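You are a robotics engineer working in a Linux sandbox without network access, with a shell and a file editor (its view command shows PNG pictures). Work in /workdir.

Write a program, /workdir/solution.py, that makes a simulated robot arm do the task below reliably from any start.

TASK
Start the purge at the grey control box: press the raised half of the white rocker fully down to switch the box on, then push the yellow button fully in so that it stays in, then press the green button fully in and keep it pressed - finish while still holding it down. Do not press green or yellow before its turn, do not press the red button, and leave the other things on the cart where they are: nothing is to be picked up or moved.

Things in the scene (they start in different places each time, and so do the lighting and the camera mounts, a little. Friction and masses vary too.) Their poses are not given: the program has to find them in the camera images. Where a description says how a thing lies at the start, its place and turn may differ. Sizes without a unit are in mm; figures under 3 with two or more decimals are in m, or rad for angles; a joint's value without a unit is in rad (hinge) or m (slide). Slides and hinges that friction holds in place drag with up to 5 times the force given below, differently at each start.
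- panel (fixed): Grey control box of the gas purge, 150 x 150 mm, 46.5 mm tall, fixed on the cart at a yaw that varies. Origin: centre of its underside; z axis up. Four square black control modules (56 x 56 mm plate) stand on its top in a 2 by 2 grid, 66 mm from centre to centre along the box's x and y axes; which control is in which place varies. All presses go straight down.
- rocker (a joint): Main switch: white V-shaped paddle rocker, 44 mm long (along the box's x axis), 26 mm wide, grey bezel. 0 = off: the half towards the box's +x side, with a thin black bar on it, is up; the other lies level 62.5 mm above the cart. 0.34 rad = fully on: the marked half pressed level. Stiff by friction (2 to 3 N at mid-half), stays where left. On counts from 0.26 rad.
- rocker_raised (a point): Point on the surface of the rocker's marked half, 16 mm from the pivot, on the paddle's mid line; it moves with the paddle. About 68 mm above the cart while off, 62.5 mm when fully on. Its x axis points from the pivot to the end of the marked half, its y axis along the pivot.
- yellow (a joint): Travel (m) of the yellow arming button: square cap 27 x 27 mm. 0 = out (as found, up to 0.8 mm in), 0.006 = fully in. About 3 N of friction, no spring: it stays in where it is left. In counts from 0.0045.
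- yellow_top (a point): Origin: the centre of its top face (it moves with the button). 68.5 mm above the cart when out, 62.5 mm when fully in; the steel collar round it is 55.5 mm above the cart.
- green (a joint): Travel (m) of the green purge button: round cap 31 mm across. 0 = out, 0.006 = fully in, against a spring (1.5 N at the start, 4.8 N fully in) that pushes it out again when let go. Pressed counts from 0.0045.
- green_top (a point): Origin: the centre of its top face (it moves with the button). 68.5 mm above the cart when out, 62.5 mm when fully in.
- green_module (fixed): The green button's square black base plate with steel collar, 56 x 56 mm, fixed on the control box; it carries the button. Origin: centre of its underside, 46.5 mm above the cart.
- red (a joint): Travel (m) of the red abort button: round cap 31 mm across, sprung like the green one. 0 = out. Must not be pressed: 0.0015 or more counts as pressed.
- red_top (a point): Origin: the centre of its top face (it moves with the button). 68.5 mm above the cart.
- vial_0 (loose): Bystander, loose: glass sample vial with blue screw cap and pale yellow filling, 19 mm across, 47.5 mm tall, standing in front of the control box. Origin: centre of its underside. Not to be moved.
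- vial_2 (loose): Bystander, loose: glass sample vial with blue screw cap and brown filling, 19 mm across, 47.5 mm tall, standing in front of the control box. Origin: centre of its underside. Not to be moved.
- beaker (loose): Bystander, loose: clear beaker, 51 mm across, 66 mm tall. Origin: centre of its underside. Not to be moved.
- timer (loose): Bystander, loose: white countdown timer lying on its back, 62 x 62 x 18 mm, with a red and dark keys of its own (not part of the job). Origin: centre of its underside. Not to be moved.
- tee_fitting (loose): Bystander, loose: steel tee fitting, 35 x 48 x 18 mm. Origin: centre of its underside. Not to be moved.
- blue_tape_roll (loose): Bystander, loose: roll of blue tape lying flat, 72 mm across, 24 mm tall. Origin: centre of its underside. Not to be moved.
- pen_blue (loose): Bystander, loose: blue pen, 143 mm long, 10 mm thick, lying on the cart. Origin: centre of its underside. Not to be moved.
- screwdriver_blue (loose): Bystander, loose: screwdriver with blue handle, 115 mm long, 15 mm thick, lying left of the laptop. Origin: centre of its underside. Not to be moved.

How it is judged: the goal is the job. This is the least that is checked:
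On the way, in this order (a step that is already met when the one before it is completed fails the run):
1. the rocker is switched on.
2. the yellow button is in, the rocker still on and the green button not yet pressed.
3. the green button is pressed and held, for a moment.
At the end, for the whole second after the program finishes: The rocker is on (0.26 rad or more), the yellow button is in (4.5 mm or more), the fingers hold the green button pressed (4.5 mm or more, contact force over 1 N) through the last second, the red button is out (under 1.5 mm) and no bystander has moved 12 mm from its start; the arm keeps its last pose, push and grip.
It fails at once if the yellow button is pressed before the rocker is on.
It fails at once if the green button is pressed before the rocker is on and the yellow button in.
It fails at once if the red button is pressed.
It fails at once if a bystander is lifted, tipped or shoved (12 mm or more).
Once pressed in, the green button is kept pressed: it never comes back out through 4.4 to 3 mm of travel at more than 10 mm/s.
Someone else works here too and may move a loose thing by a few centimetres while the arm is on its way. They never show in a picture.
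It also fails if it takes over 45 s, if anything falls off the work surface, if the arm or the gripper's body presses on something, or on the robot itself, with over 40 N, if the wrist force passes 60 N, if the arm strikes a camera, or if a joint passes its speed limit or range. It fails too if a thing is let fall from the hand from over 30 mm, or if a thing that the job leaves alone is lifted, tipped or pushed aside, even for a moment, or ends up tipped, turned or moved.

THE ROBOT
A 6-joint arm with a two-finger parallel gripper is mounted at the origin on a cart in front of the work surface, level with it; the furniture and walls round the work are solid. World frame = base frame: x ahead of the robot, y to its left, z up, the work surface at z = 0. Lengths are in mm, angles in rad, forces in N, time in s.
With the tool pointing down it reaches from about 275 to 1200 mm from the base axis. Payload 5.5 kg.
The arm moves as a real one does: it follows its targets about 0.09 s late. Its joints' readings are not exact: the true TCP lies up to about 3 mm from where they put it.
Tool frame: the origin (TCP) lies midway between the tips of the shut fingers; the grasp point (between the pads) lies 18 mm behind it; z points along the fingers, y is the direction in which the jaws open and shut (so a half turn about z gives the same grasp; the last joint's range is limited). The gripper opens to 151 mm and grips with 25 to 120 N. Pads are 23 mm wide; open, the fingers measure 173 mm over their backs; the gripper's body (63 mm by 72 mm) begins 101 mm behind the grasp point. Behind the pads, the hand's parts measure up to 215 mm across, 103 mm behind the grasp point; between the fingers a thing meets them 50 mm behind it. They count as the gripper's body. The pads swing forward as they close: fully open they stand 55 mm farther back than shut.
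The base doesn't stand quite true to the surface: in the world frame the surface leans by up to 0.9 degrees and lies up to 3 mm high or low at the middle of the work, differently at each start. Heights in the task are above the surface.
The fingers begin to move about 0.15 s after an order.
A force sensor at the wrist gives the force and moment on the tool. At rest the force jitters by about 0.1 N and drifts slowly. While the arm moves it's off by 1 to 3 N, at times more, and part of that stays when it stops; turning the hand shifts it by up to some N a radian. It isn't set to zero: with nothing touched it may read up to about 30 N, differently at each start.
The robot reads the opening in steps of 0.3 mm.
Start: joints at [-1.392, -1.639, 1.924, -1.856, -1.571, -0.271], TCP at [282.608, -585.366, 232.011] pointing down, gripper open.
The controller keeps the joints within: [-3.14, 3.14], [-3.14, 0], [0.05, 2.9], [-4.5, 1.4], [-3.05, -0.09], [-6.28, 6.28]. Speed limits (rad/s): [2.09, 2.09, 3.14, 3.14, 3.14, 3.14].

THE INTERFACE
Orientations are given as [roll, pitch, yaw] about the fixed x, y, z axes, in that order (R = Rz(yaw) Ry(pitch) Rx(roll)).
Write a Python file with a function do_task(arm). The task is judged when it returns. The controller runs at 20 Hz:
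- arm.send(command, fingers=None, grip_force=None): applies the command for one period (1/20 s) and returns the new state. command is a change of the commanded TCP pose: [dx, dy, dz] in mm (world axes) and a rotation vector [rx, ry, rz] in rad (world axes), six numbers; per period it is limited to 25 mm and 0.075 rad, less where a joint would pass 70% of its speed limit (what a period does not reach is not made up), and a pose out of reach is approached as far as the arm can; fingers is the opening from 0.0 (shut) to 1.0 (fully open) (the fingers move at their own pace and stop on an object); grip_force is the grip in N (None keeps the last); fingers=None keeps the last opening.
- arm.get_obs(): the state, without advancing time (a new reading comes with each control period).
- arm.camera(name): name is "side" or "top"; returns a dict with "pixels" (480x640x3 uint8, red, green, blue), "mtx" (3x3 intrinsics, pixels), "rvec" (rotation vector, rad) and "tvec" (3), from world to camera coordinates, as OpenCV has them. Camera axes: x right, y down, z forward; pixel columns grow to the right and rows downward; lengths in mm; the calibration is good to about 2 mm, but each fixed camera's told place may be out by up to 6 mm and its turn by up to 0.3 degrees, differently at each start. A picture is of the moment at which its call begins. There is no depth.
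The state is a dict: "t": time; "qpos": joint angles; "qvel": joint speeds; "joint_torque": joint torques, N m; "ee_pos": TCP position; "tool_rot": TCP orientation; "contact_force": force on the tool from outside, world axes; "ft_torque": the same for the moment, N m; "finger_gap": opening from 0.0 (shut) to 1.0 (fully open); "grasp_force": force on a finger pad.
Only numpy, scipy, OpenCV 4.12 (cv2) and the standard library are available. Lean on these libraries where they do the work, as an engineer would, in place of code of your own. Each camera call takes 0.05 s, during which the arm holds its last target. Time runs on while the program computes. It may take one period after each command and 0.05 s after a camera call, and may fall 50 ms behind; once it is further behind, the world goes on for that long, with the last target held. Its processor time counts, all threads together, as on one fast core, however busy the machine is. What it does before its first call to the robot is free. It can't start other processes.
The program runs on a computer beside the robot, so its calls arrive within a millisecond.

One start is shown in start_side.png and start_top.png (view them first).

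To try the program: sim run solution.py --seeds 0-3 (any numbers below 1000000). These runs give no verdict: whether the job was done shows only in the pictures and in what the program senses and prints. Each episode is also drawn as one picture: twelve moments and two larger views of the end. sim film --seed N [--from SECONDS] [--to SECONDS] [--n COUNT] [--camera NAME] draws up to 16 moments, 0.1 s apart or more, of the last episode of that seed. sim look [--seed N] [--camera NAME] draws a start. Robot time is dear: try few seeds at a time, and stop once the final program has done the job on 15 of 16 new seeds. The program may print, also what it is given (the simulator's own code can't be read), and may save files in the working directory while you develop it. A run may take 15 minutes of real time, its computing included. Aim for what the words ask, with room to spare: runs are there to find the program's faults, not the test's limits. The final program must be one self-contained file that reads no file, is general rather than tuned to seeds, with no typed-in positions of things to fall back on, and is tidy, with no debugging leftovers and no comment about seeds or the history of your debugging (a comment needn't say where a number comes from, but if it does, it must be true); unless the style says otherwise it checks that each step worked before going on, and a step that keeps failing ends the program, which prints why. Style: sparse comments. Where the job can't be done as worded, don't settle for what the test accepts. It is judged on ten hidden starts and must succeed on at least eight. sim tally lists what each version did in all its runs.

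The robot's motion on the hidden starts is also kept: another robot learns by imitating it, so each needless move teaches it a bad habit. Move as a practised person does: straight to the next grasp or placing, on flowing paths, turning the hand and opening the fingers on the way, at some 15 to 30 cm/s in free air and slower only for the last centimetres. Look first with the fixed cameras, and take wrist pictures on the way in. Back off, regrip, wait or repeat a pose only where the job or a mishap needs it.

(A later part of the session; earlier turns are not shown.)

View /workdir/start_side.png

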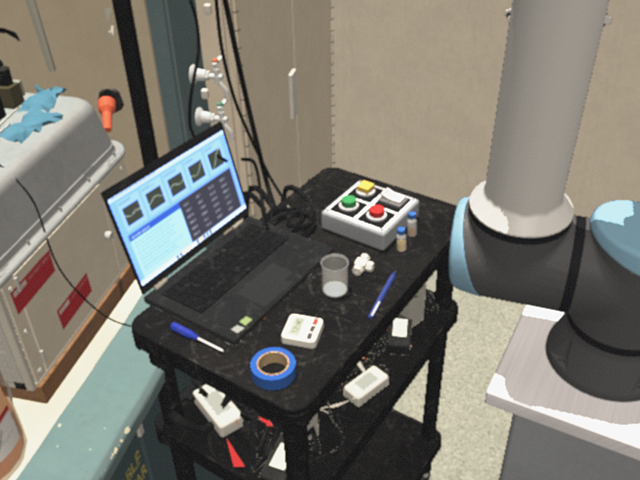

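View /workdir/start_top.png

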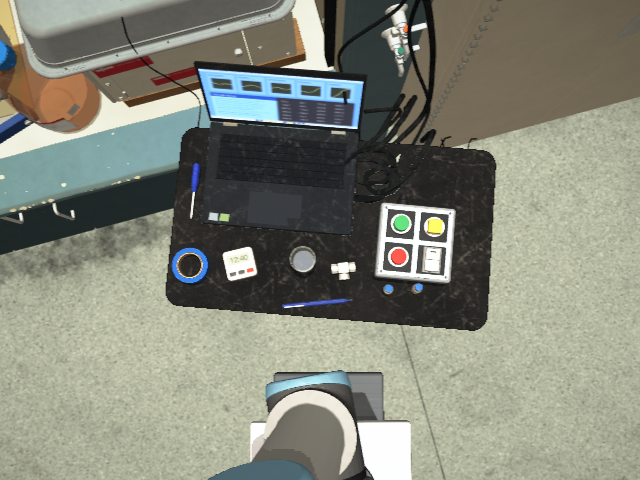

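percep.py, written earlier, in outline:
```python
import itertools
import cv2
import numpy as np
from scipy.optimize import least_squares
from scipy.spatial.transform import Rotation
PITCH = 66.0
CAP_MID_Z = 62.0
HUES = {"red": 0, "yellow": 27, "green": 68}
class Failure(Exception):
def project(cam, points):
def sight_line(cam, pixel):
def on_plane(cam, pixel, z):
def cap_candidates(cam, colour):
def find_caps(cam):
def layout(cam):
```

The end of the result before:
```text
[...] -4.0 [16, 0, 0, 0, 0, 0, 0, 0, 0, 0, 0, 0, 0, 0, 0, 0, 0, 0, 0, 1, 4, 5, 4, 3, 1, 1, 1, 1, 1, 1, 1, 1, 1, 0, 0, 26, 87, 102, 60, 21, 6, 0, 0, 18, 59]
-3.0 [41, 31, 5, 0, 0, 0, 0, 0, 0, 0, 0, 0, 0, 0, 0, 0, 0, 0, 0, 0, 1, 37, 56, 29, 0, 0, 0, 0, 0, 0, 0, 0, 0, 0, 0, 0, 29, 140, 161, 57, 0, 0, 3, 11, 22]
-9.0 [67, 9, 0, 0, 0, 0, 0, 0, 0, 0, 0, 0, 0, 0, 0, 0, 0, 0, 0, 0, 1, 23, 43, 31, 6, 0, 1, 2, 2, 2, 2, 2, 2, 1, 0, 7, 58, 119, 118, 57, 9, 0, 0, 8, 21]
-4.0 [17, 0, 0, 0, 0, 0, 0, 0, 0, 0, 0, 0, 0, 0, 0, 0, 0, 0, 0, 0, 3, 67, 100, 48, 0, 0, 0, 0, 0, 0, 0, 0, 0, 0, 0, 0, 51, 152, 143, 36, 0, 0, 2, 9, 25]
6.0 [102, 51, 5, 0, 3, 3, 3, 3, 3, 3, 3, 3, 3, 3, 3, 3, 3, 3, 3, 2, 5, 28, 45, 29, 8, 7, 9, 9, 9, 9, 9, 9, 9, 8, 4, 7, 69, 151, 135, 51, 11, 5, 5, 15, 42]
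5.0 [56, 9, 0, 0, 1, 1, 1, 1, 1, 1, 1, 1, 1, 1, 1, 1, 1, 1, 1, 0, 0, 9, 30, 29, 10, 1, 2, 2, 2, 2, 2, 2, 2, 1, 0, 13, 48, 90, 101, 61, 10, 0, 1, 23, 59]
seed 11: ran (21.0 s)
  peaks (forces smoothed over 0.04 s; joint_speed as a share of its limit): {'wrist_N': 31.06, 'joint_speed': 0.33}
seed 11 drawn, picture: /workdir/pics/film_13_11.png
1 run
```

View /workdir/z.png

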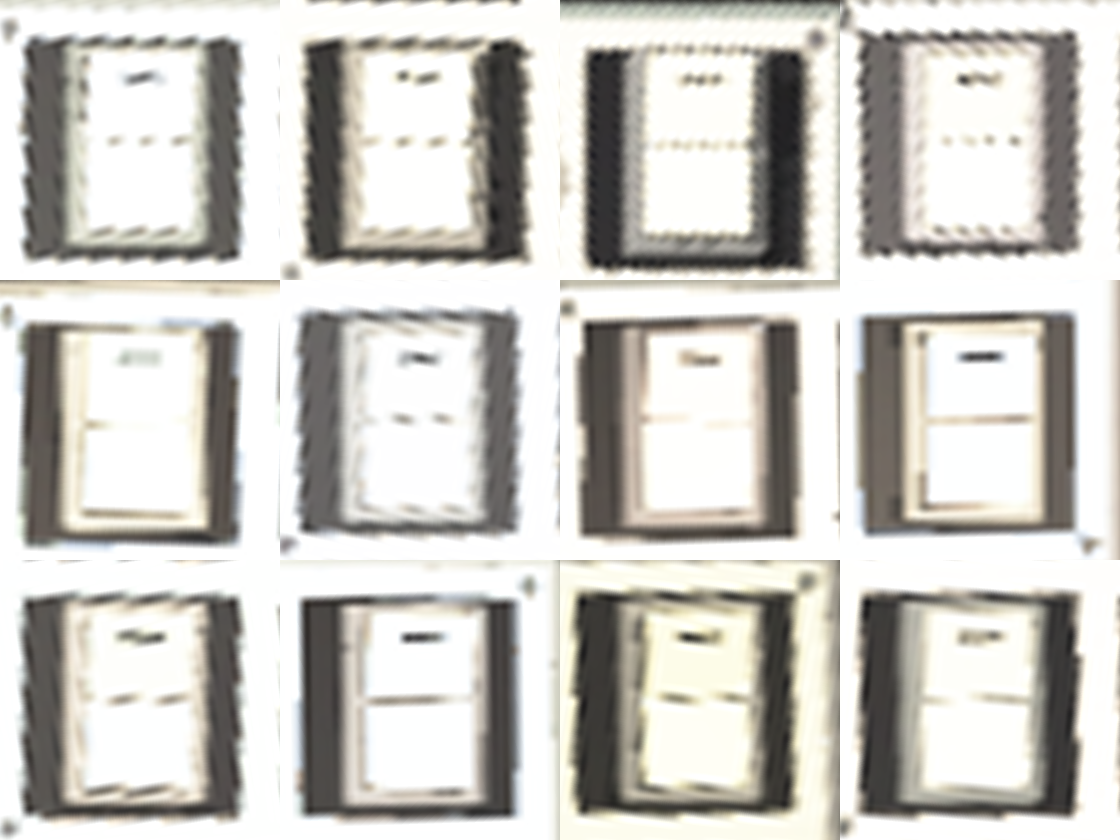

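View /workdir/pics/film_13_11.png

```bash
cd /workdir; cat > a1.py <<'E'
from percep import *
import pickle
np.set_printoptions(precision=2,suppress=True,linewidth=200)
log,pics,P,r,yaw=pickle.load(open('exp1.pkl','rb'))
print(P,r,yaw)
for c,o in log:
    if o['ee_pos'][2]<73 or o['t']<4: print(round(o['t'],2),c,o['ee_pos'],o['contact_force'],o['ft_torque'],round(o['finger_gap'],2))
for n,k in(('top',1),('side',2)):
  T=[]
  for p in pics[3:11]:
    c=p[k]; uv=project(c,p[0]['ee_pos'])[0]; u,v=uv.astype(int); h=80 if k==1 else 50
    im=cv2.copyMakeBorder(c['pixels'],100,100,100,100,0)[100+v-h-20:100+v+h-20,100+u-h:100+u+h]; s=200/h
    im=cv2.resize(im,None,fx=s,fy=s,interpolation=cv2.INTER_CUBIC)
    cv2.circle(im,(int((uv[0]-u+h+.5)*s),int((uv[1]-v+h+20+.5)*s)),2,(255,0,255),-1); T.append(im)
  cv2.imwrite(n+'.png',np.vstack([np.hstack(T[:4]),np.hstack(T[4:])])[...,::-1])
E
python3 a1.py
```

View /workdir/side.png

View /workdir/top.png

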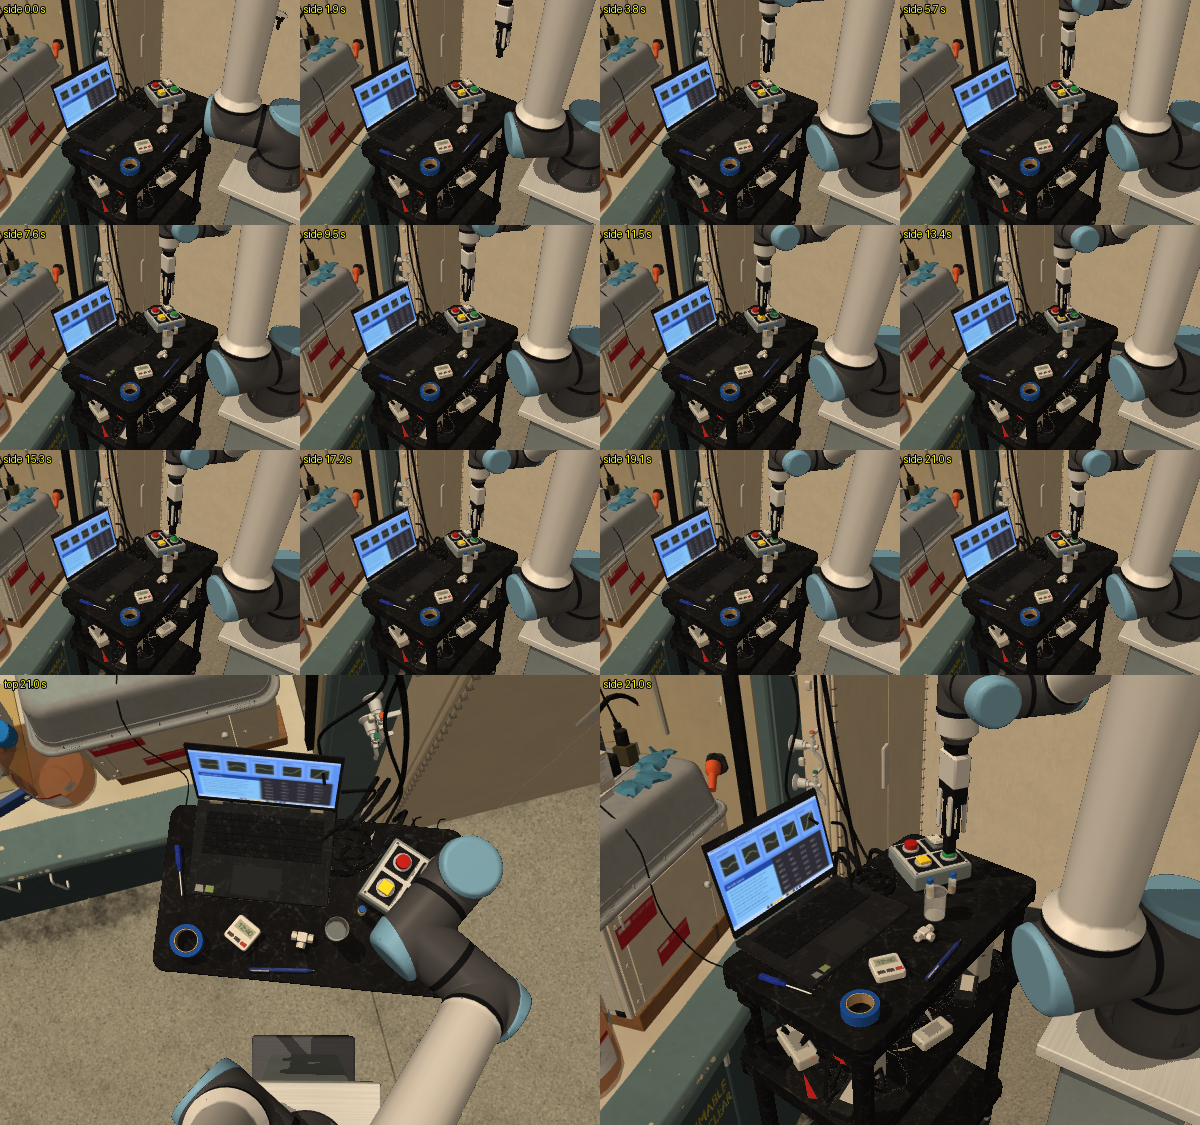

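```text
[[ 618.59 -202.81]
 [ 562.99 -165.96]
 [ 527.05 -220.62]] [ 582.65 -257.47] -0.5834935438667785
0.15 [ 282.98 -584.97  231.86] [ 282.68 -585.3   231.98] [-4.23  2.31 -3.05] [-0.    0.02 -0.02] 1.0
0.2 [ 284.08 -583.86  231.5 ] [ 282.91 -585.08  231.9 ] [-4.47  2.02 -2.4 ] [-0.04  0.07 -0.02] 1.0
0.25 [ 285.88 -582.06  230.92] [ 283.7  -584.33  231.69] [-4.3   2.15 -3.07] [-0.06  0.09 -0.01] 1.0
0.3 [ 288.34 -579.58  230.12] [ 285.1  -582.95  231.26] [-3.84  1.9  -2.61] [-0.07  0.09 -0.01] 0.97
0.35 [ 291.45 -576.46  229.12] [ 287.15 -580.85  230.59] [-3.43  1.2  -2.82] [-0.07  0.09 -0.01] 0.93
0.4 [ 295.16 -572.73  227.92] [ 289.86 -578.17  229.72] [-3.48  1.68 -2.02] [-0.07  0.08 -0.02] 0.89
0.45 [ 299.44 -568.42  226.54] [ 293.23 -574.8   228.61] [-4.31  1.53 -2.84] [-0.07  0.08 -0.02] 0.84
0.5 [ 304.28 -563.57  224.98] [ 297.15 -570.84  227.35] [-4.55  2.17 -4.25] [-0.06  0.08 -0.01] 0.79
0.55 [ 309.62 -558.2   223.26] [ 301.67 -566.34  225.9 ] [-4.96  2.28 -3.1 ] [-0.06  0.07 -0.02] 0.73
0.6 [ 315.46 -552.34  221.37] [ 306.7  -561.29  224.26] [-3.45  3.19 -2.99] [-0.05  0.07 -0.02] 0.66
0.75 [ 321.74 -546.02  219.34] [ 315.77 -551.98  221.29] [-6.21  0.02 -3.01] [-0.35  0.36 -0.02] 0.48
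0.8 [ 328.46 -539.27  217.18] [ 319.5  -548.52  220.19] [-4.77  0.25 -2.71] [-0.26  0.25 -0.02] 0.43
0.85 [ 335.56 -532.13  214.88] [ 325.09 -542.96  218.42] [-3.54  0.33 -2.72] [-0.13  0.12 -0.02] 0.37
0.9 [ 343.03 -524.63  212.47] [ 331.68 -536.27  216.23] [-3.33  0.82 -2.9 ] [-0.06  0.08 -0.02] 0.32
0.95 [ 350.84 -516.79  209.95] [ 338.85 -529.05  213.89] [-3.85  1.27 -3.53] [-0.03  0.05 -0.03] 0.27
1.0 [ 358.94 -508.64  207.33] [ 346.42 -521.43  211.45] [-4.28  1.82 -2.02] [-0.03  0.04 -0.03] 0.21
1.05 [ 367.32 -500.22  204.63] [ 354.35 -513.48  208.87] [-5.33  2.72 -2.73] [-0.02  0.03 -0.03] 0.16
1.1 [ 375.95 -491.56  201.84] [ 362.59 -505.24  206.25] [-6.47  2.6  -2.75] [-0.01  0.03 -0.03] 0.11
1.15 [ 384.78 -482.68  198.99] [ 371.1  -496.7   203.51] [-4.76  2.02 -4.99] [-0.01  0.01 -0.03] 0.06
1.2 [ 393.8  -473.62  196.08] [ 379.8  -487.94  200.68] [-3.64  2.05 -2.57] [-0.01  0.02 -0.03] 0.01
1.35 [ 402.97 -464.41  193.12] [ 394.19 -473.12  195.92] [-7.73 -0.76 -2.6 ] [-0.48  0.51 -0.03] 0.0
1.4 [ 412.26 -455.07  190.12] [ 399.68 -468.11  194.41] [-5.63 -1.19 -3.51] [-0.33  0.31 -0.04] 0.0
1.45 [ 421.64 -445.65  187.09] [ 407.56 -460.29  191.87] [-4.19 -0.29 -3.51] [-0.12  0.12 -0.04] 0.0
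1.5 [ 431.08 -436.16  184.05] [ 416.41 -451.31  188.93] [-3.03  1.72 -3.18] [-0.02  0.04 -0.04] 0.0
1.55 [ 440.55 -426.64  180.99] [ 425.69 -441.98  185.94] [-5.4   2.89 -3.16] [ 0.    0.01 -0.04] 0.0
1.6 [ 450.03 -417.13  177.93] [ 435.1  -432.44  182.87] [-6.49  2.78 -2.72] [ 0.01 -0.01 -0.04] -0.0
1.65 [ 459.47 -407.64  174.88] [ 444.56 -422.91  179.79] [-5.16  2.95 -3.35] [ 0.02 -0.02 -0.05] -0.0
1.7 [ 468.85 -398.21  171.86] [ 454.  -413.4  176.7] [-6.74  2.99 -3.51] [ 0.03 -0.02 -0.05] 0.0
1.75 [ 478.14 -388.88  168.86] [ 463.43 -403.96  173.7 ] [-4.32  3.65 -1.54] [ 0.03 -0.03 -0.04] 0.0
1.8 [ 487.31 -379.67  165.9 ] [ 472.74 -394.59  170.7 ] [-4.59  1.91 -1.94] [ 0.03 -0.03 -0.05] 0.0
1.95 [ 496.32 -370.61  162.99] [ 487.62 -379.17  165.7 ] [-7.89  0.22 -2.17] [-0.47  0.47 -0.05] 0.0
2.0 [ 505.16 -361.73  160.13] [ 493.1  -374.19  164.23] [-6.14  0.67 -2.3 ] [-0.29  0.25 -0.04] 0.0
2.05 [ 513.78 -353.07  157.35] [ 500.63 -366.73  161.84] [-5.61  2.31 -3.  ] [-0.08  0.07 -0.05] 0.0
2.1 [ 522.16 -344.64  154.64] [ 508.87 -358.36  159.09] [-4.93  2.66 -1.06] [ 0.01 -0.01 -0.05] 0.0
2.15 [ 530.27 -336.5   152.03] [ 517.24 -349.84  156.32] [-3.71  2.72 -4.  ] [ 0.04 -0.04 -0.05] -0.0
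2.2 [ 538.07 -328.66  149.51] [ 525.43 -341.53  153.56] [-4.52  2.76 -4.71] [ 0.06 -0.06 -0.06] 0.0
2.25 [ 545.54 -321.15  147.1 ] [ 533.41 -333.53  151.07] [-5.47  2.59 -2.62] [ 0.06 -0.07 -0.06] -0.0
2.3 [ 552.65 -314.01  144.8 ] [ 541.05 -325.84  148.62] [-4.42  1.81 -2.36] [ 0.06 -0.07 -0.06] 0.0
2.35 [ 559.36 -307.27  142.64] [ 548.36 -318.48  146.25] [-3.41  2.52 -3.68] [ 0.07 -0.07 -0.06] -0.0
2.4 [ 565.65 -300.95  140.61] [ 555.27 -311.48  143.97] [-4.3   1.62 -2.59] [ 0.07 -0.08 -0.06] -0.0
2.55 [ 571.48 -295.09  138.72] [ 565.84 -300.63  140.49] [-6.75  1.38 -1.65] [-0.28  0.27 -0.06] 0.0
2.6 [ 576.83 -289.72  137.  ] [ 569.31 -297.39  139.52] [-6.31  2.6  -1.68] [-0.16  0.11 -0.06] -0.0
2.65 [ 581.66 -284.86  135.44] [ 573.99 -292.76  138.06] [-4.31  2.91 -2.66] [-0.01 -0.01 -0.06] 0.0
2.7 [ 585.95 -280.55  134.05] [ 578.73 -287.92  136.45] [-4.5   3.53 -2.28] [ 0.06 -0.07 -0.06] 0.0
2.75 [ 589.66 -276.83  132.86] [ 583.23 -283.38  134.98] [-4.99  3.73 -3.02] [ 0.08 -0.09 -0.07] -0.0
2.8 [ 592.76 -273.71  131.85] [ 587.23 -279.28  133.67] [-2.7   1.94 -2.51] [ 0.09 -0.11 -0.07] -0.0
2.85 [ 595.23 -271.23  131.06] [ 590.66 -275.79  132.49] [-4.58  3.33 -2.2 ] [ 0.09 -0.12 -0.07] 0.0
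2.9 [ 597.03 -269.42  130.48] [ 593.51 -272.94  131.64] [-4.65  3.91 -2.45] [ 0.1  -0.12 -0.07] -0.0
2.95 [ 598.13 -268.31  130.12] [ 595.64 -270.74  130.89] [-4.58  3.42 -2.3 ] [ 0.1  -0.13 -0.07] -0.0
3.0 [ 598.5  -267.94  130.  ] [ 597.17 -269.23  130.42] [-4.63  4.34 -2.83] [ 0.11 -0.12 -0.06] 0.0
3.15 [ 598.5  -267.94  130.  ] [ 598.45 -267.94  129.99] [-5.14  3.53 -2.97] [ 0.02 -0.05 -0.07] 0.0
3.2 [ 598.5  -267.94  130.  ] [ 598.5  -267.93  130.01] [-5.16  3.46 -2.96] [ 0.02 -0.04 -0.06] 0.0
3.25 [ 598.5  -267.94  130.  ] [ 598.51 -267.92  130.  ] [-5.5   3.34 -3.07] [ 0.02 -0.04 -0.06] -0.0
3.3 [ 598.5  -267.94  130.  ] [ 598.51 -267.96  130.02] [-5.45  3.33 -3.02] [ 0.02 -0.04 -0.07] 0.0
3.35 [ 598.5  -267.94  130.  ] [ 598.5  -267.94  130.01] [-5.44  3.24 -3.04] [ 0.01 -0.04 -0.07] -0.0
3.5 [ 598.5  -267.94  129.02] [ 598.53 -267.98  129.96] [-5.27  3.5  -2.26] [ 0.02 -0.04 -0.07] -0.0
3.55 [ 598.5  -267.94  126.3 ] [ 598.63 -268.03  129.34] [-5.7   3.22 -0.97] [ 0.02 -0.04 -0.07] -0.0
3.6 [ 598.5  -267.94  122.19] [ 598.71 -268.12  127.57] [-5.22  2.96 -1.42] [ 0.01 -0.04 -0.07] 0.0
3.65 [ 598.5  -267.94  117.04] [ 598.79 -268.17  124.39] [-5.31  4.22 -1.21] [ 0.01 -0.04 -0.06] -0.0
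3.7 [ 598.5  -267.94  111.19] [ 598.78 -268.18  119.99] [-6.01  4.3  -1.62] [ 0.01 -0.04 -0.07] 0.0
3.75 [ 598.5  -267.94  105.  ] [ 598.71 -268.11  114.58] [-5.37  4.19 -2.87] [ 0.02 -0.04 -0.06] 0.0
3.8 [ 598.5  -267.94   98.81] [ 598.65 -268.1   108.67] [-5.49  3.43 -4.15] [ 0.02 -0.03 -0.07] 0.0
3.85 [ 598.5  -267.94   92.96] [ 598.62 -268.03  102.61] [-3.96  3.79 -3.03] [ 0.03 -0.03 -0.06] 0.0
3.9 [ 598.5  -267.94   87.81] [ 598.52 -267.94   96.56] [-4.37  3.82 -4.65] [ 0.02 -0.03 -0.07] 0.0
3.95 [ 598.5  -267.94   83.7 ] [ 598.45 -267.92   91.07] [-5.11  4.46 -2.99] [ 0.02 -0.03 -0.06] 0.0
6.15 [ 598.5  -267.94   72.5 ] [ 598.52 -267.97   72.94] [-4.95  3.54 -2.44] [ 0.01 -0.04 -0.06] 0.0
6.2 [ 598.5  -267.94   72.25] [ 598.5  -267.96   72.68] [-5.31  3.35 -2.51] [ 0.01 -0.04 -0.07] 0.0
6.25 [ 598.5  -267.94   72.  ] [ 598.5  -267.97   72.42] [-4.99  3.41 -2.77] [ 0.01 -0.04 -0.07] 0.0
6.3 [ 598.5  -267.94   71.75] [ 598.51 -267.95   72.18] [-5.    3.35 -2.91] [ 0.01 -0.03 -0.07] -0.0
6.35 [ 598.5  -267.94   71.5 ] [ 598.49 -267.96   71.91] [-5.36  3.11 -2.86] [ 0.02 -0.04 -0.07] -0.0
6.4 [ 598.5  -267.94   71.25] [ 598.5  -267.93   71.66] [-5.13  3.4  -2.81] [ 0.02 -0.03 -0.07] 0.0
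6.45 [ 598.5  -267.94   71.  ] [ 598.47 -267.98   71.42] [-5.47  3.37 -2.49] [ 0.01 -0.03 -0.07] -0.0
6.5 [ 598.5  -267.94   70.75] [ 598.51 -267.97   71.19] [-5.5   3.54 -2.87] [ 0.02 -0.04 -0.07] 0.0
6.55 [ 598.5  -267.94   70.5 ] [ 598.52 -267.94   70.94] [-5.3   3.71 -2.52] [ 0.01 -0.03 -0.07] 0.0
6.6 [ 598.5  -267.94   70.25] [ 598.51 -267.95   70.7 ] [-5.31  3.7  -2.77] [ 0.02 -0.03 -0.06] 0.0
6.65 [ 598.5  -267.94   70.  ] [ 598.49 -267.93   70.42] [-5.18  3.67 -2.8 ] [ 0.02 -0.03 -0.07] 0.0
6.7 [ 598.5  -267.94   69.75] [ 598.52 -267.96   70.22] [-5.22  3.68 -2.9 ] [ 0.02 -0.04 -0.06] 0.0
6.75 [ 598.5  -267.94   69.5 ] [ 598.55 -267.96   69.97] [-6.09  4.28  0.64] [ 0.23  0.25 -0.06] 0.0
6.8 [ 598.5  -267.94   69.25] [ 598.59 -268.03   69.82] [-6.76  4.76  2.32] [ 0.54  0.65 -0.07] 0.0
6.85 [ 598.5  -267.94   69.  ] [ 598.62 -268.04   69.66] [-6.7   4.98  2.56] [ 0.52  0.61 -0.07] 0.0
6.9 [ 598.5  -267.94   68.75] [ 598.69 -268.05   69.49] [-6.55  4.37  2.87] [ 0.48  0.54 -0.07] 0.0
6.95 [ 598.5  -267.94   68.5 ] [ 598.66 -268.09   69.2 ] [-6.25  4.7   2.62] [ 0.43  0.47 -0.07] 0.0
7.0 [ 598.5  -267.94   68.25] [ 598.7  -268.1    69.01] [-5.89  4.68  2.78] [ 0.39  0.39 -0.07] 0.0
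7.05 [ 598.5  -267.94   68.  ] [ 598.75 -268.15   68.81] [-6.25  4.67  2.97] [ 0.36  0.32 -0.07] 0.0
7.1 [ 598.5  -267.94   67.75] [ 598.81 -268.17   68.58] [-6.15  4.07  3.04] [ 0.32  0.24 -0.07] 0.0
7.15 [ 598.5  -267.94   67.5 ] [ 598.81 -268.15   68.33] [-5.58  4.47  3.08] [ 0.28  0.17 -0.06] 0.0
7.2 [ 598.5  -267.94   67.25] [ 598.83 -268.24   68.13] [-5.52  4.04  3.13] [ 0.25  0.1  -0.07] 0.0
7.25 [ 598.5  -267.94   67.  ] [ 598.9  -268.25   67.94] [-5.28  4.37  3.31] [ 0.21  0.03 -0.07] 0.0
7.3 [ 598.5  -267.94   66.75] [ 598.9  -268.2    67.66] [-5.34  3.68  3.14] [ 0.19 -0.03 -0.07] 0.0
7.35 [ 598.5  -267.94   66.5 ] [ 598.93 -268.26   67.44] [-5.1   3.97  2.9 ] [ 0.14 -0.1  -0.07] 0.0
7.4 [ 598.5  -267.94   66.25] [ 598.96 -268.29   67.23] [-5.08  4.05  3.13] [ 0.11 -0.16 -0.07] -0.0
7.45 [ 598.5  -267.94   66.  ] [ 598.98 -268.29   66.99] [-4.78  3.82  3.34] [ 0.08 -0.22 -0.07] -0.0
7.5 [ 598.5  -267.94   65.75] [ 599.01 -268.35   66.77] [-4.43  3.62  3.3 ] [ 0.06 -0.28 -0.07] -0.0
7.55 [ 598.5  -267.94   65.5 ] [ 599.04 -268.33   66.53] [-4.67  3.41  3.29] [ 0.02 -0.33 -0.07] -0.0
7.6 [ 598.5  -267.94   65.25] [ 599.03 -268.36   66.29] [-4.45  3.16  3.38] [-0.01 -0.39 -0.07] -0.0
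7.65 [ 598.5  -267.94   65.  ] [ 599.09 -268.37   66.06] [-4.05  3.31  3.38] [-0.04 -0.44 -0.07] -0.0
7.7 [ 598.5  -267.94   64.75] [ 599.07 -268.35   65.8 ] [-4.01  3.2   3.53] [-0.06 -0.49 -0.07] -0.0
7.75 [ 598.5  -267.94   64.5 ] [ 599.12 -268.4    65.59] [-3.74  3.06  3.6 ] [-0.09 -0.54 -0.06] -0.0
7.8 [ 598.5  -267.94   64.25] [ 599.11 -268.38   65.32] [-3.76  3.19  3.47] [-0.11 -0.58 -0.06] -0.0
7.85 [ 598.5  -267.94   64.  ] [ 599.13 -268.4    65.1 ] [-3.59  3.11  3.2 ] [-0.13 -0.62 -0.07] -0.0
7.9 [ 598.5  -267.94   63.75] [ 599.16 -268.44   64.9 ] [-3.9   2.84  3.13] [-0.16 -0.66 -0.07] -0.0
7.95 [ 598.5  -267.94   63.5 ] [ 599.16 -268.44   64.62] [-3.58  3.15  3.24] [-0.17 -0.7  -0.07] -0.0
8.0 [ 598.5  -267.94   63.25] [ 599.2  -268.4    64.37] [-3.56  2.94  3.7 ] [-0.19 -0.73 -0.06] -0.0
8.05 [ 598.5  -267.94   63.  ] [ 599.21 -268.46   64.15] [-3.53  2.6   3.18] [-0.2  -0.77 -0.07] -0.0
8.1 [ 598.5  -267.94   62.75] [ 599.23 -268.48   63.93] [-3.21  2.92  3.5 ] [-0.22 -0.79 -0.07] -0.0
8.15 [ 598.5  -267.94   62.5 ] [ 599.19 -268.47   63.65] [-2.95  2.75  3.27] [-0.23 -0.82 -0.07] -0.0
8.2 [ 598.5  -267.94   62.25] [ 599.23 -268.46   63.45] [-2.78  2.83  3.29] [-0.24 -0.84 -0.07] -0.0
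8.25 [ 598.5  -267.94   62.  ] [ 599.24 -268.49   63.2 ] [-3.15  2.67  3.31] [-0.24 -0.85 -0.07] -0.0
8.3 [ 598.5  -267.94   61.75] [ 599.22 -268.48   62.93] [-3.16  2.63  3.67] [-0.24 -0.85 -0.07] -0.0
8.35 [ 598.5  -267.94   61.5 ] [ 599.28 -268.47   62.74] [-4.33  3.76  8.56] [ 0.23 -0.26 -0.07] -0.0
8.4 [ 598.5  -267.94   61.25] [ 599.36 -268.55   62.66] [-6.24  5.1  12.79] [ 0.77  0.46 -0.06] 0.0
8.45 [ 598.5  -267.94   61.  ] [ 599.44 -268.61   62.61] [-7.94  6.15 16.97] [ 1.25  1.11 -0.06] 0.0
8.5 [ 598.5  -267.94   60.75] [ 599.46 -268.63   62.48] [-9.35  7.56 20.89] [ 1.72  1.74 -0.06] 0.0
8.55 [ 598.5  -267.94   60.75] [ 599.52 -268.7    62.47] [-10.59   8.38  24.23] [ 2.13  2.29 -0.06] 0.0
8.6 [ 598.5  -267.94   60.75] [ 599.59 -268.7    62.47] [-11.28   8.65  24.66] [ 2.25  2.47 -0.06] 0.0
8.65 [ 598.5  -267.94   60.75] [ 599.58 -268.74   62.48] [-11.23   8.61  24.55] [ 2.25  2.49 -0.05] 0.0
8.7 [ 598.5  -267.94   60.75] [ 599.57 -268.77   62.48] [-11.21   8.63  24.61] [ 2.23  2.47 -0.06] 0.0
8.75 [ 598.5  -267.94   60.75] [ 599.57 -268.71   62.47] [-11.     8.76  24.35] [ 2.23  2.47 -0.05] 0.0
8.9 [ 598.5  -267.94   61.57] [ 599.56 -268.73   62.53] [-10.16   7.94  20.62] [ 1.92  2.05 -0.06] 0.0
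8.95 [ 598.5  -267.94   63.79] [ 599.36 -268.55   62.8 ] [-5.04  3.78  4.74] [ 0.28 -0.08 -0.07] 0.0
9.0 [ 598.5  -267.94   67.07] [ 598.83 -268.18   63.56] [-4.87  3.36 -4.11] [ 0.05  0.01 -0.06] 0.0
9.05 [ 598.5  -267.94   71.05] [ 598.4  -267.89   65.58] [-6.05  3.47 -3.48] [ 0.04 -0.01 -0.06] 0.0
9.1 [ 598.5  -267.94   75.37] [ 598.35 -267.86   68.89] [-5.2   2.35 -3.88] [ 0.02 -0.03 -0.07] 0.0
9.15 [ 598.5  -267.94   79.7 ] [ 598.39 -267.84   72.86] [-4.83  2.38 -3.18] [ 0.02 -0.04 -0.06] -0.0
11.6 [ 562.99 -165.96   72.5 ] [ 563.   -166.01   72.95] [-4.97  3.5  -2.81] [ 0.02 -0.04 -0.06] 0.0
11.65 [ 562.99 -165.96   72.25] [ 563.   -165.99   72.68] [-5.02  3.15 -2.61] [ 0.01 -0.04 -0.06] -0.0
11.7 [ 562.99 -165.96   72.  ] [ 562.99 -165.97   72.45] [-4.92  3.55 -2.97] [ 0.02 -0.03 -0.07] -0.0
11.75 [ 562.99 -165.96   71.75] [ 562.98 -165.98   72.17] [-4.74  3.14 -2.76] [ 0.02 -0.04 -0.06] -0.0
11.8 [ 562.99 -165.96   71.5 ] [ 562.99 -165.98   71.92] [-4.89  3.35 -2.71] [ 0.02 -0.05 -0.06] 0.0
11.85 [ 562.99 -165.96   71.25] [ 562.98 -165.97   71.69] [-5.39  3.39 -2.63] [ 0.01 -0.04 -0.06] 0.0
11.9 [ 562.99 -165.96   71.  ] [ 562.99 -165.95   71.43] [-5.11  3.46 -2.66] [ 0.01 -0.04 -0.07] -0.0
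11.95 [ 562.99 -165.96   70.75] [ 562.98 -165.99   71.19] [-5.05  3.71 -2.47] [ 0.01 -0.04 -0.06] 0.0
12.0 [ 562.99 -165.96   70.5 ] [ 563.   -165.97   70.92] [-4.96  3.65 -2.43] [ 0.02 -0.04 -0.06] 0.0
12.05 [ 562.99 -165.96   70.25] [ 563.03 -165.98   70.71] [-4.91  3.71 -2.77] [ 0.01 -0.03 -0.06] -0.0
12.1 [ 562.99 -165.96   70.  ] [ 562.96 -165.96   70.41] [-5.49  3.71 -2.52] [ 0.01 -0.03 -0.06] -0.0
12.15 [ 562.99 -165.96   69.75] [ 562.98 -165.94   70.17] [-5.07  3.46 -2.45] [ 0.01 -0.03 -0.06] -0.0
12.2 [ 562.99 -165.96   69.5 ] [ 562.95 -165.97   69.88] [-5.    3.43 -2.65] [ 0.02 -0.03 -0.07] -0.0
12.25 [ 562.99 -165.96   69.25] [ 562.99 -165.98   69.69] [-5.19  3.37 -2.71] [ 0.02 -0.04 -0.07] -0.0
12.3 [ 562.99 -165.96   69.  ] [ 563.   -165.98   69.43] [-5.31  3.38 -2.88] [ 0.02 -0.03 -0.06] 0.0
12.35 [ 562.99 -165.96   68.75] [ 562.99 -165.98   69.18] [-4.95  3.32 -2.42] [ 0.02 -0.04 -0.07] 0.0
12.4 [ 562.99 -165.96   68.5 ] [ 562.97 -165.96   68.91] [-4.95  3.26 -2.7 ] [ 0.01 -0.03 -0.07] 0.0
12.45 [ 562.99 -165.96   68.25] [ 563.   -165.97   68.69] [-5.24  3.51 -2.39] [ 0.02 -0.03 -0.06] -0.0
12.5 [ 562.99 -165.96   68.  ] [ 563.   -165.98   68.42] [-5.15  3.23 -2.79] [ 0.02 -0.03 -0.07] 0.0
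12.55 [ 562.99 -165.96   67.75] [ 563.   -166.     68.19] [-5.36  3.45 -0.62] [-0.06 -0.03 -0.06] 0.0
12.6 [ 562.99 -165.96   67.5 ] [ 563.1  -166.06   68.06] [-7.2  4.2  4.2] [ 0.39  0.76 -0.07] 0.0
12.65 [ 562.99 -165.96   67.25] [ 563.2  -166.17   68.03] [-9.87  6.17  9.2 ] [ 0.99  1.79 -0.06] 0.0
12.7 [ 562.99 -165.96   67.  ] [ 563.22 -166.11   67.87] [-9.84  5.72  8.94] [ 1.02  1.87 -0.07] 0.0
12.75 [ 562.99 -165.96   66.75] [ 563.19 -166.1    67.62] [-9.97  6.    8.9 ] [ 1.01  1.88 -0.07] 0.0
12.8 [ 562.99 -165.96   66.5 ] [ 563.21 -166.18   67.43] [-9.86  5.71  8.77] [ 1.    1.88 -0.07] 0.0
12.85 [ 562.99 -165.96   66.25] [ 563.24 -166.15   67.22] [-10.01   6.22   8.85] [ 1.01  1.88 -0.07] 0.0
12.9 [ 562.99 -165.96   66.  ] [ 563.21 -166.15   66.92] [-10.01   5.93   9.09] [ 1.    1.87 -0.07] 0.0
12.95 [ 562.99 -165.96   65.75] [ 563.21 -166.13   66.69] [-9.98  5.96  9.01] [ 0.99  1.87 -0.06] 0.0
13.0 [ 562.99 -165.96   65.5 ] [ 563.24 -166.16   66.44] [-10.19   5.79   9.09] [ 0.99  1.87 -0.06] 0.0
13.05 [ 562.99 -165.96   65.25] [ 563.24 -166.14   66.19] [-9.39  5.73  9.04] [ 0.99  1.86 -0.07] 0.0
13.1 [ 562.99 -165.96   65.  ] [ 563.25 -166.17   65.97] [-9.79  5.91  9.3 ] [ 0.98  1.86 -0.07] 0.0
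13.15 [ 562.99 -165.96   64.75] [ 563.21 -166.14   65.66] [-9.83  5.92  9.33] [ 0.98  1.86 -0.07] 0.0
13.2 [ 562.99 -165.96   64.5 ] [ 563.25 -166.15   65.44] [-9.9   6.1   8.96] [ 0.98  1.85 -0.07] 0.0
13.25 [ 562.99 -165.96   64.25] [ 563.26 -166.16   65.2 ] [-10.42   6.14   9.3 ] [ 0.98  1.84 -0.06] 0.0
13.3 [ 562.99 -165.96   64.  ] [ 563.23 -166.15   64.95] [-10.02   5.93   9.18] [ 0.98  1.84 -0.07] 0.0
13.35 [ 562.99 -165.96   63.75] [ 563.24 -166.15   64.7 ] [-9.83  6.    8.76] [ 0.97  1.85 -0.07] 0.0
13.4 [ 562.99 -165.96   63.5 ] [ 563.23 -166.18   64.44] [-9.73  6.12  8.8 ] [ 0.97  1.84 -0.07] 0.0
13.45 [ 562.99 -165.96   63.25] [ 563.24 -166.17   64.19] [-9.72  6.33  8.96] [ 0.97  1.83 -0.07] 0.0
13.5 [ 562.99 -165.96   63.  ] [ 563.23 -166.13   63.94] [-9.73  5.72  9.3 ] [ 0.97  1.83 -0.06] 0.0
13.55 [ 562.99 -165.96   62.75] [ 563.24 -166.16   63.69] [-9.94  5.75  9.28] [ 0.96  1.83 -0.07] 0.0
13.6 [ 562.99 -165.96   62.5 ] [ 563.25 -166.18   63.46] [-10.19   6.02   9.02] [ 0.95  1.82 -0.07] 0.0
13.65 [ 562.99 -165.96   62.25] [ 563.24 -166.16   63.2 ] [-9.61  5.93  8.92] [ 0.96  1.82 -0.07] 0.0
13.7 [ 562.99 -165.96   62.  ] [ 563.21 -166.16   62.91] [-10.03   5.79   9.03] [ 0.96  1.82 -0.08] 0.0
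13.75 [ 562.99 -165.96   61.75] [ 563.25 -166.17   62.7 ] [-9.89  5.76  9.08] [ 0.94  1.81 -0.07] 0.0
13.8 [ 562.99 -165.96   61.5 ] [ 563.23 -166.18   62.42] [-9.95  6.1   8.98] [ 0.94  1.81 -0.07] 0.0
13.85 [ 562.99 -165.96   61.25] [ 563.26 -166.17   62.23] [-9.56  5.98  8.79] [ 0.94  1.81 -0.07] 0.0
13.9 [ 562.99 -165.96   61.  ] [ 563.28 -166.19   61.98] [-10.96   6.61  14.18] [ 1.28  2.4  -0.07] 0.0
13.95 [ 562.99 -165.96   60.75] [ 563.33 -166.24   61.91] [-14.27   8.68  20.14] [ 2.02  3.67 -0.06] 0.0
14.0 [ 562.99 -165.96   60.75] [ 563.4  -166.28   61.87] [-16.37   9.65  24.57] [ 2.52  4.53 -0.06] 0.0
14.05 [ 562.99 -165.96   60.75] [ 563.41 -166.29   61.84] [-17.31   9.98  25.41] [ 2.64  4.78 -0.06] 0.0
14.1 [ 562.99 -165.96   60.75] [ 563.39 -166.27   61.83] [-17.19   9.79  25.24] [ 2.64  4.8  -0.06] 0.0
14.15 [ 562.99 -165.96   60.75] [ 563.42 -166.31   61.86] [-17.02   9.89  25.12] [ 2.62  4.78 -0.06] 0.0
14.2 [ 562.99 -165.96   60.75] [ 563.41 -166.3    61.85] [-16.99   9.78  25.19] [ 2.61  4.77 -0.06] 0.0
14.35 [ 562.99 -165.96   61.57] [ 563.39 -166.25   61.9 ] [-15.19   9.21  19.27] [ 2.19  3.99 -0.06] 0.0
14.4 [ 562.99 -165.96   63.79] [ 563.18 -166.12   62.13] [-6.75  4.31 -1.18] [ 0.39  0.58 -0.08] 0.0
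14.45 [ 562.99 -165.96   67.07] [ 562.91 -165.89   63.13] [-5.32  3.88 -3.82] [ 0.03 -0.02 -0.07] 0.0
14.5 [ 562.99 -165.96   71.05] [ 562.81 -165.86   65.49] [-5.09  3.18 -3.7 ] [ 0.02 -0.02 -0.07] 0.0
14.55 [ 562.99 -165.96   75.37] [ 562.79 -165.88   68.85] [-5.32  2.38 -3.36] [ 0.02 -0.03 -0.07] -0.0
14.6 [ 562.99 -165.96   79.7 ] [ 562.86 -165.9    72.88] [-4.62  3.73 -3.14] [ 0.02 -0.05 -0.07] 0.0
17.05 [ 527.05 -220.62   72.5 ] [ 527.05 -220.63   72.91] [-5.31  3.45 -2.79] [ 0.01 -0.03 -0.06] 0.0
17.1 [ 527.05 -220.62   72.25] [ 527.03 -220.64   72.66] [-5.32  3.26 -2.87] [ 0.01 -0.04 -0.06] -0.0
17.15 [ 527.05 -220.62   72.  ] [ 527.06 -220.63   72.45] [-5.03  3.43 -2.64] [ 0.02 -0.04 -0.07] -0.0
17.2 [ 527.05 -220.62   71.75] [ 527.06 -220.6    72.16] [-5.34  3.09 -2.97] [ 0.02 -0.04 -0.06] -0.0
17.25 [ 527.05 -220.62   71.5 ] [ 527.05 -220.64   71.95] [-5.11  3.23 -2.91] [ 0.02 -0.03 -0.06] -0.0
17.3 [ 527.05 -220.62   71.25] [ 527.07 -220.63   71.69] [-5.33  3.33 -2.71] [ 0.02 -0.04 -0.07] 0.0
17.35 [ 527.05 -220.62   71.  ] [ 527.04 -220.62   71.43] [-5.27  3.31 -2.71] [ 0.02 -0.03 -0.07] 0.0
17.4 [ 527.05 -220.62   70.75] [ 527.04 -220.63   71.18] [-5.37  3.32 -2.7 ] [ 0.02 -0.04 -0.06] 0.0
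17.45 [ 527.05 -220.62   70.5 ] [ 527.06 -220.65   70.95] [-5.23  2.96 -2.95] [ 0.02 -0.03 -0.07] -0.0
17.5 [ 527.05 -220.62   70.25] [ 527.04 -220.6    70.67] [-5.2   3.25 -2.89] [ 0.02 -0.03 -0.06] 0.0
17.55 [ 527.05 -220.62   70.  ] [ 527.05 -220.68   70.45] [-4.73  3.44 -2.65] [ 0.02 -0.03 -0.06] 0.0
17.6 [ 527.05 -220.62   69.75] [ 527.02 -220.63   70.18] [-4.76  3.5  -3.02] [ 0.02 -0.04 -0.06] 0.0
17.65 [ 527.05 -220.62   69.5 ] [ 527.04 -220.63   69.93] [-4.87  3.4  -2.88] [ 0.02 -0.03 -0.06] 0.0
17.7 [ 527.05 -220.62   69.25] [ 527.04 -220.61   69.68] [-4.89  3.   -2.66] [ 0.02 -0.03 -0.06] -0.0
17.75 [ 527.05 -220.62   69.  ] [ 527.04 -220.65   69.43] [-4.83  3.36 -2.31] [ 0.01 -0.03 -0.06] -0.0
17.8 [ 527.05 -220.62   68.75] [ 527.06 -220.64   69.19] [-5.02  3.5  -2.31] [ 0.02 -0.04 -0.06] 0.0
17.85 [ 527.05 -220.62   68.5 ] [ 527.03 -220.64   68.93] [-5.35  3.36 -2.65] [ 0.02 -0.04 -0.06] -0.0
17.9 [ 527.05 -220.62   68.25] [ 527.06 -220.66   68.69] [-5.17  3.2  -2.23] [ 0.01 -0.03 -0.06] 0.0
17.95 [ 527.05 -220.62   68.  ] [ 527.05 -220.65   68.43] [-5.18  3.43 -2.67] [ 0.02 -0.03 -0.07] 0.0
18.0 [ 527.05 -220.62   67.75] [ 527.05 -220.64   68.18] [-5.18  3.23 -1.55] [ 0.02 -0.01 -0.06] -0.0
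18.05 [ 527.05 -220.62   67.5 ] [ 527.08 -220.65   68.  ] [-5.5   3.66 -1.18] [ 0.13  0.11 -0.06] -0.0
18.1 [ 527.05 -220.62   67.25] [ 527.1  -220.69   67.76] [-5.83  3.53 -1.18] [ 0.13  0.12 -0.06] -0.0
18.15 [ 527.05 -220.62   67.  ] [ 527.09 -220.7    67.5 ] [-5.8   3.43 -1.23] [ 0.14  0.13 -0.07] -0.0
18.2 [ 527.05 -220.62   66.75] [ 527.11 -220.65   67.24] [-5.55  3.7  -1.19] [ 0.15  0.14 -0.06] -0.0
18.25 [ 527.05 -220.62   66.5 ] [ 527.13 -220.7    67.06] [-5.49  4.16 -1.12] [ 0.16  0.15 -0.07] -0.0
18.3 [ 527.05 -220.62   66.25] [ 527.12 -220.69   66.79] [-5.66  3.83 -0.74] [ 0.17  0.17 -0.06] -0.0
18.35 [ 527.05 -220.62   66.  ] [ 527.13 -220.7    66.57] [-5.53  3.67 -0.6 ] [ 0.18  0.18 -0.06] -0.0
18.4 [ 527.05 -220.62   65.75] [ 527.15 -220.7    66.32] [-5.51  3.87 -0.59] [ 0.19  0.19 -0.06] -0.0
18.45 [ 527.05 -220.62   65.5 ] [ 527.13 -220.7    66.08] [-6.14  3.8  -0.9 ] [ 0.2   0.21 -0.07] -0.0
18.5 [ 527.05 -220.62   65.25] [ 527.15 -220.71   65.81] [-5.62  3.88 -0.21] [ 0.2   0.21 -0.06] -0.0
18.55 [ 527.05 -220.62   65.  ] [ 527.11 -220.7    65.56] [-5.74  3.77 -0.13] [ 0.22  0.22 -0.07] -0.0
18.6 [ 527.05 -220.62   64.75] [ 527.15 -220.75   65.35] [-6.    4.1   0.06] [ 0.23  0.24 -0.06] -0.0
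18.65 [ 527.05 -220.62   64.5 ] [ 527.17 -220.73   65.11] [-5.89  4.27  0.21] [ 0.23  0.26 -0.07] -0.0
18.7 [ 527.05 -220.62   64.25] [ 527.17 -220.71   64.87] [-5.73  3.84  0.23] [ 0.25  0.28 -0.06] -0.0
18.75 [ 527.05 -220.62   64.  ] [ 527.17 -220.75   64.64] [-6.12  4.03  0.72] [ 0.26  0.29 -0.07] -0.0
18.8 [ 527.05 -220.62   63.75] [ 527.18 -220.71   64.34] [-6.11  4.16  0.42] [ 0.27  0.3  -0.07] -0.0
18.85 [ 527.05 -220.62   63.5 ] [ 527.19 -220.74   64.14] [-5.95  4.25  0.81] [ 0.28  0.32 -0.07] -0.0
18.9 [ 527.05 -220.62   63.25] [ 527.15 -220.73   63.85] [-6.24  4.19  1.19] [ 0.29  0.33 -0.07] -0.0
18.95 [ 527.05 -220.62   63.  ] [ 527.15 -220.73   63.62] [-6.1   4.31  1.22] [ 0.31  0.35 -0.08] -0.0
19.0 [ 527.05 -220.62   62.75] [ 527.15 -220.76   63.37] [-6.4   4.15  1.05] [ 0.32  0.37 -0.07] -0.0
19.05 [ 527.05 -220.62   62.5 ] [ 527.16 -220.74   63.13] [-6.23  4.44  1.03] [ 0.32  0.39 -0.07] -0.0
19.1 [ 527.05 -220.62   62.25] [ 527.18 -220.73   62.89] [-6.23  4.29  1.23] [ 0.33  0.4  -0.07] -0.0
19.15 [ 527.05 -220.62   62.  ] [ 527.18 -220.77   62.65] [-6.34  4.85  1.8 ] [ 0.35  0.41 -0.07] -0.0
19.2 [ 527.05 -220.62   61.75] [ 527.15 -220.75   62.39] [-6.6   4.38  2.1 ] [ 0.36  0.43 -0.07] -0.0
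19.25 [ 527.05 -220.62   61.5 ] [ 527.24 -220.76   62.18] [-6.53  4.31  1.91] [ 0.37  0.45 -0.07] -0.0
19.3 [ 527.05 -220.62   61.25] [ 527.24 -220.84   62.02] [-7.95  6.05  7.76] [ 0.91  1.18 -0.07] 0.0
19.35 [ 527.05 -220.62   61.  ] [ 527.29 -220.85   61.89] [-10.29   7.24  12.48] [ 1.52  1.97 -0.07] 0.0
19.4 [ 527.05 -220.62   61.  ] [ 527.34 -220.9    61.82] [-11.85   8.72  16.16] [ 2.04  2.66 -0.06] 0.0
19.45 [ 527.05 -220.62   61.  ] [ 527.39 -220.92   61.83] [-12.67   9.07  17.21] [ 2.22  2.92 -0.06] 0.0
19.5 [ 527.05 -220.62   61.  ] [ 527.39 -220.9    61.83] [-12.45   9.19  17.14] [ 2.24  2.96 -0.06] 0.0
19.55 [ 527.05 -220.62   61.  ] [ 527.36 -220.89   61.78] [-12.66   8.95  17.28] [ 2.22  2.96 -0.07] 0.0
19.6 [ 527.05 -220.62   61.  ] [ 527.37 -220.93   61.81] [-12.58   9.25  17.03] [ 2.22  2.96 -0.06] 0.0
```

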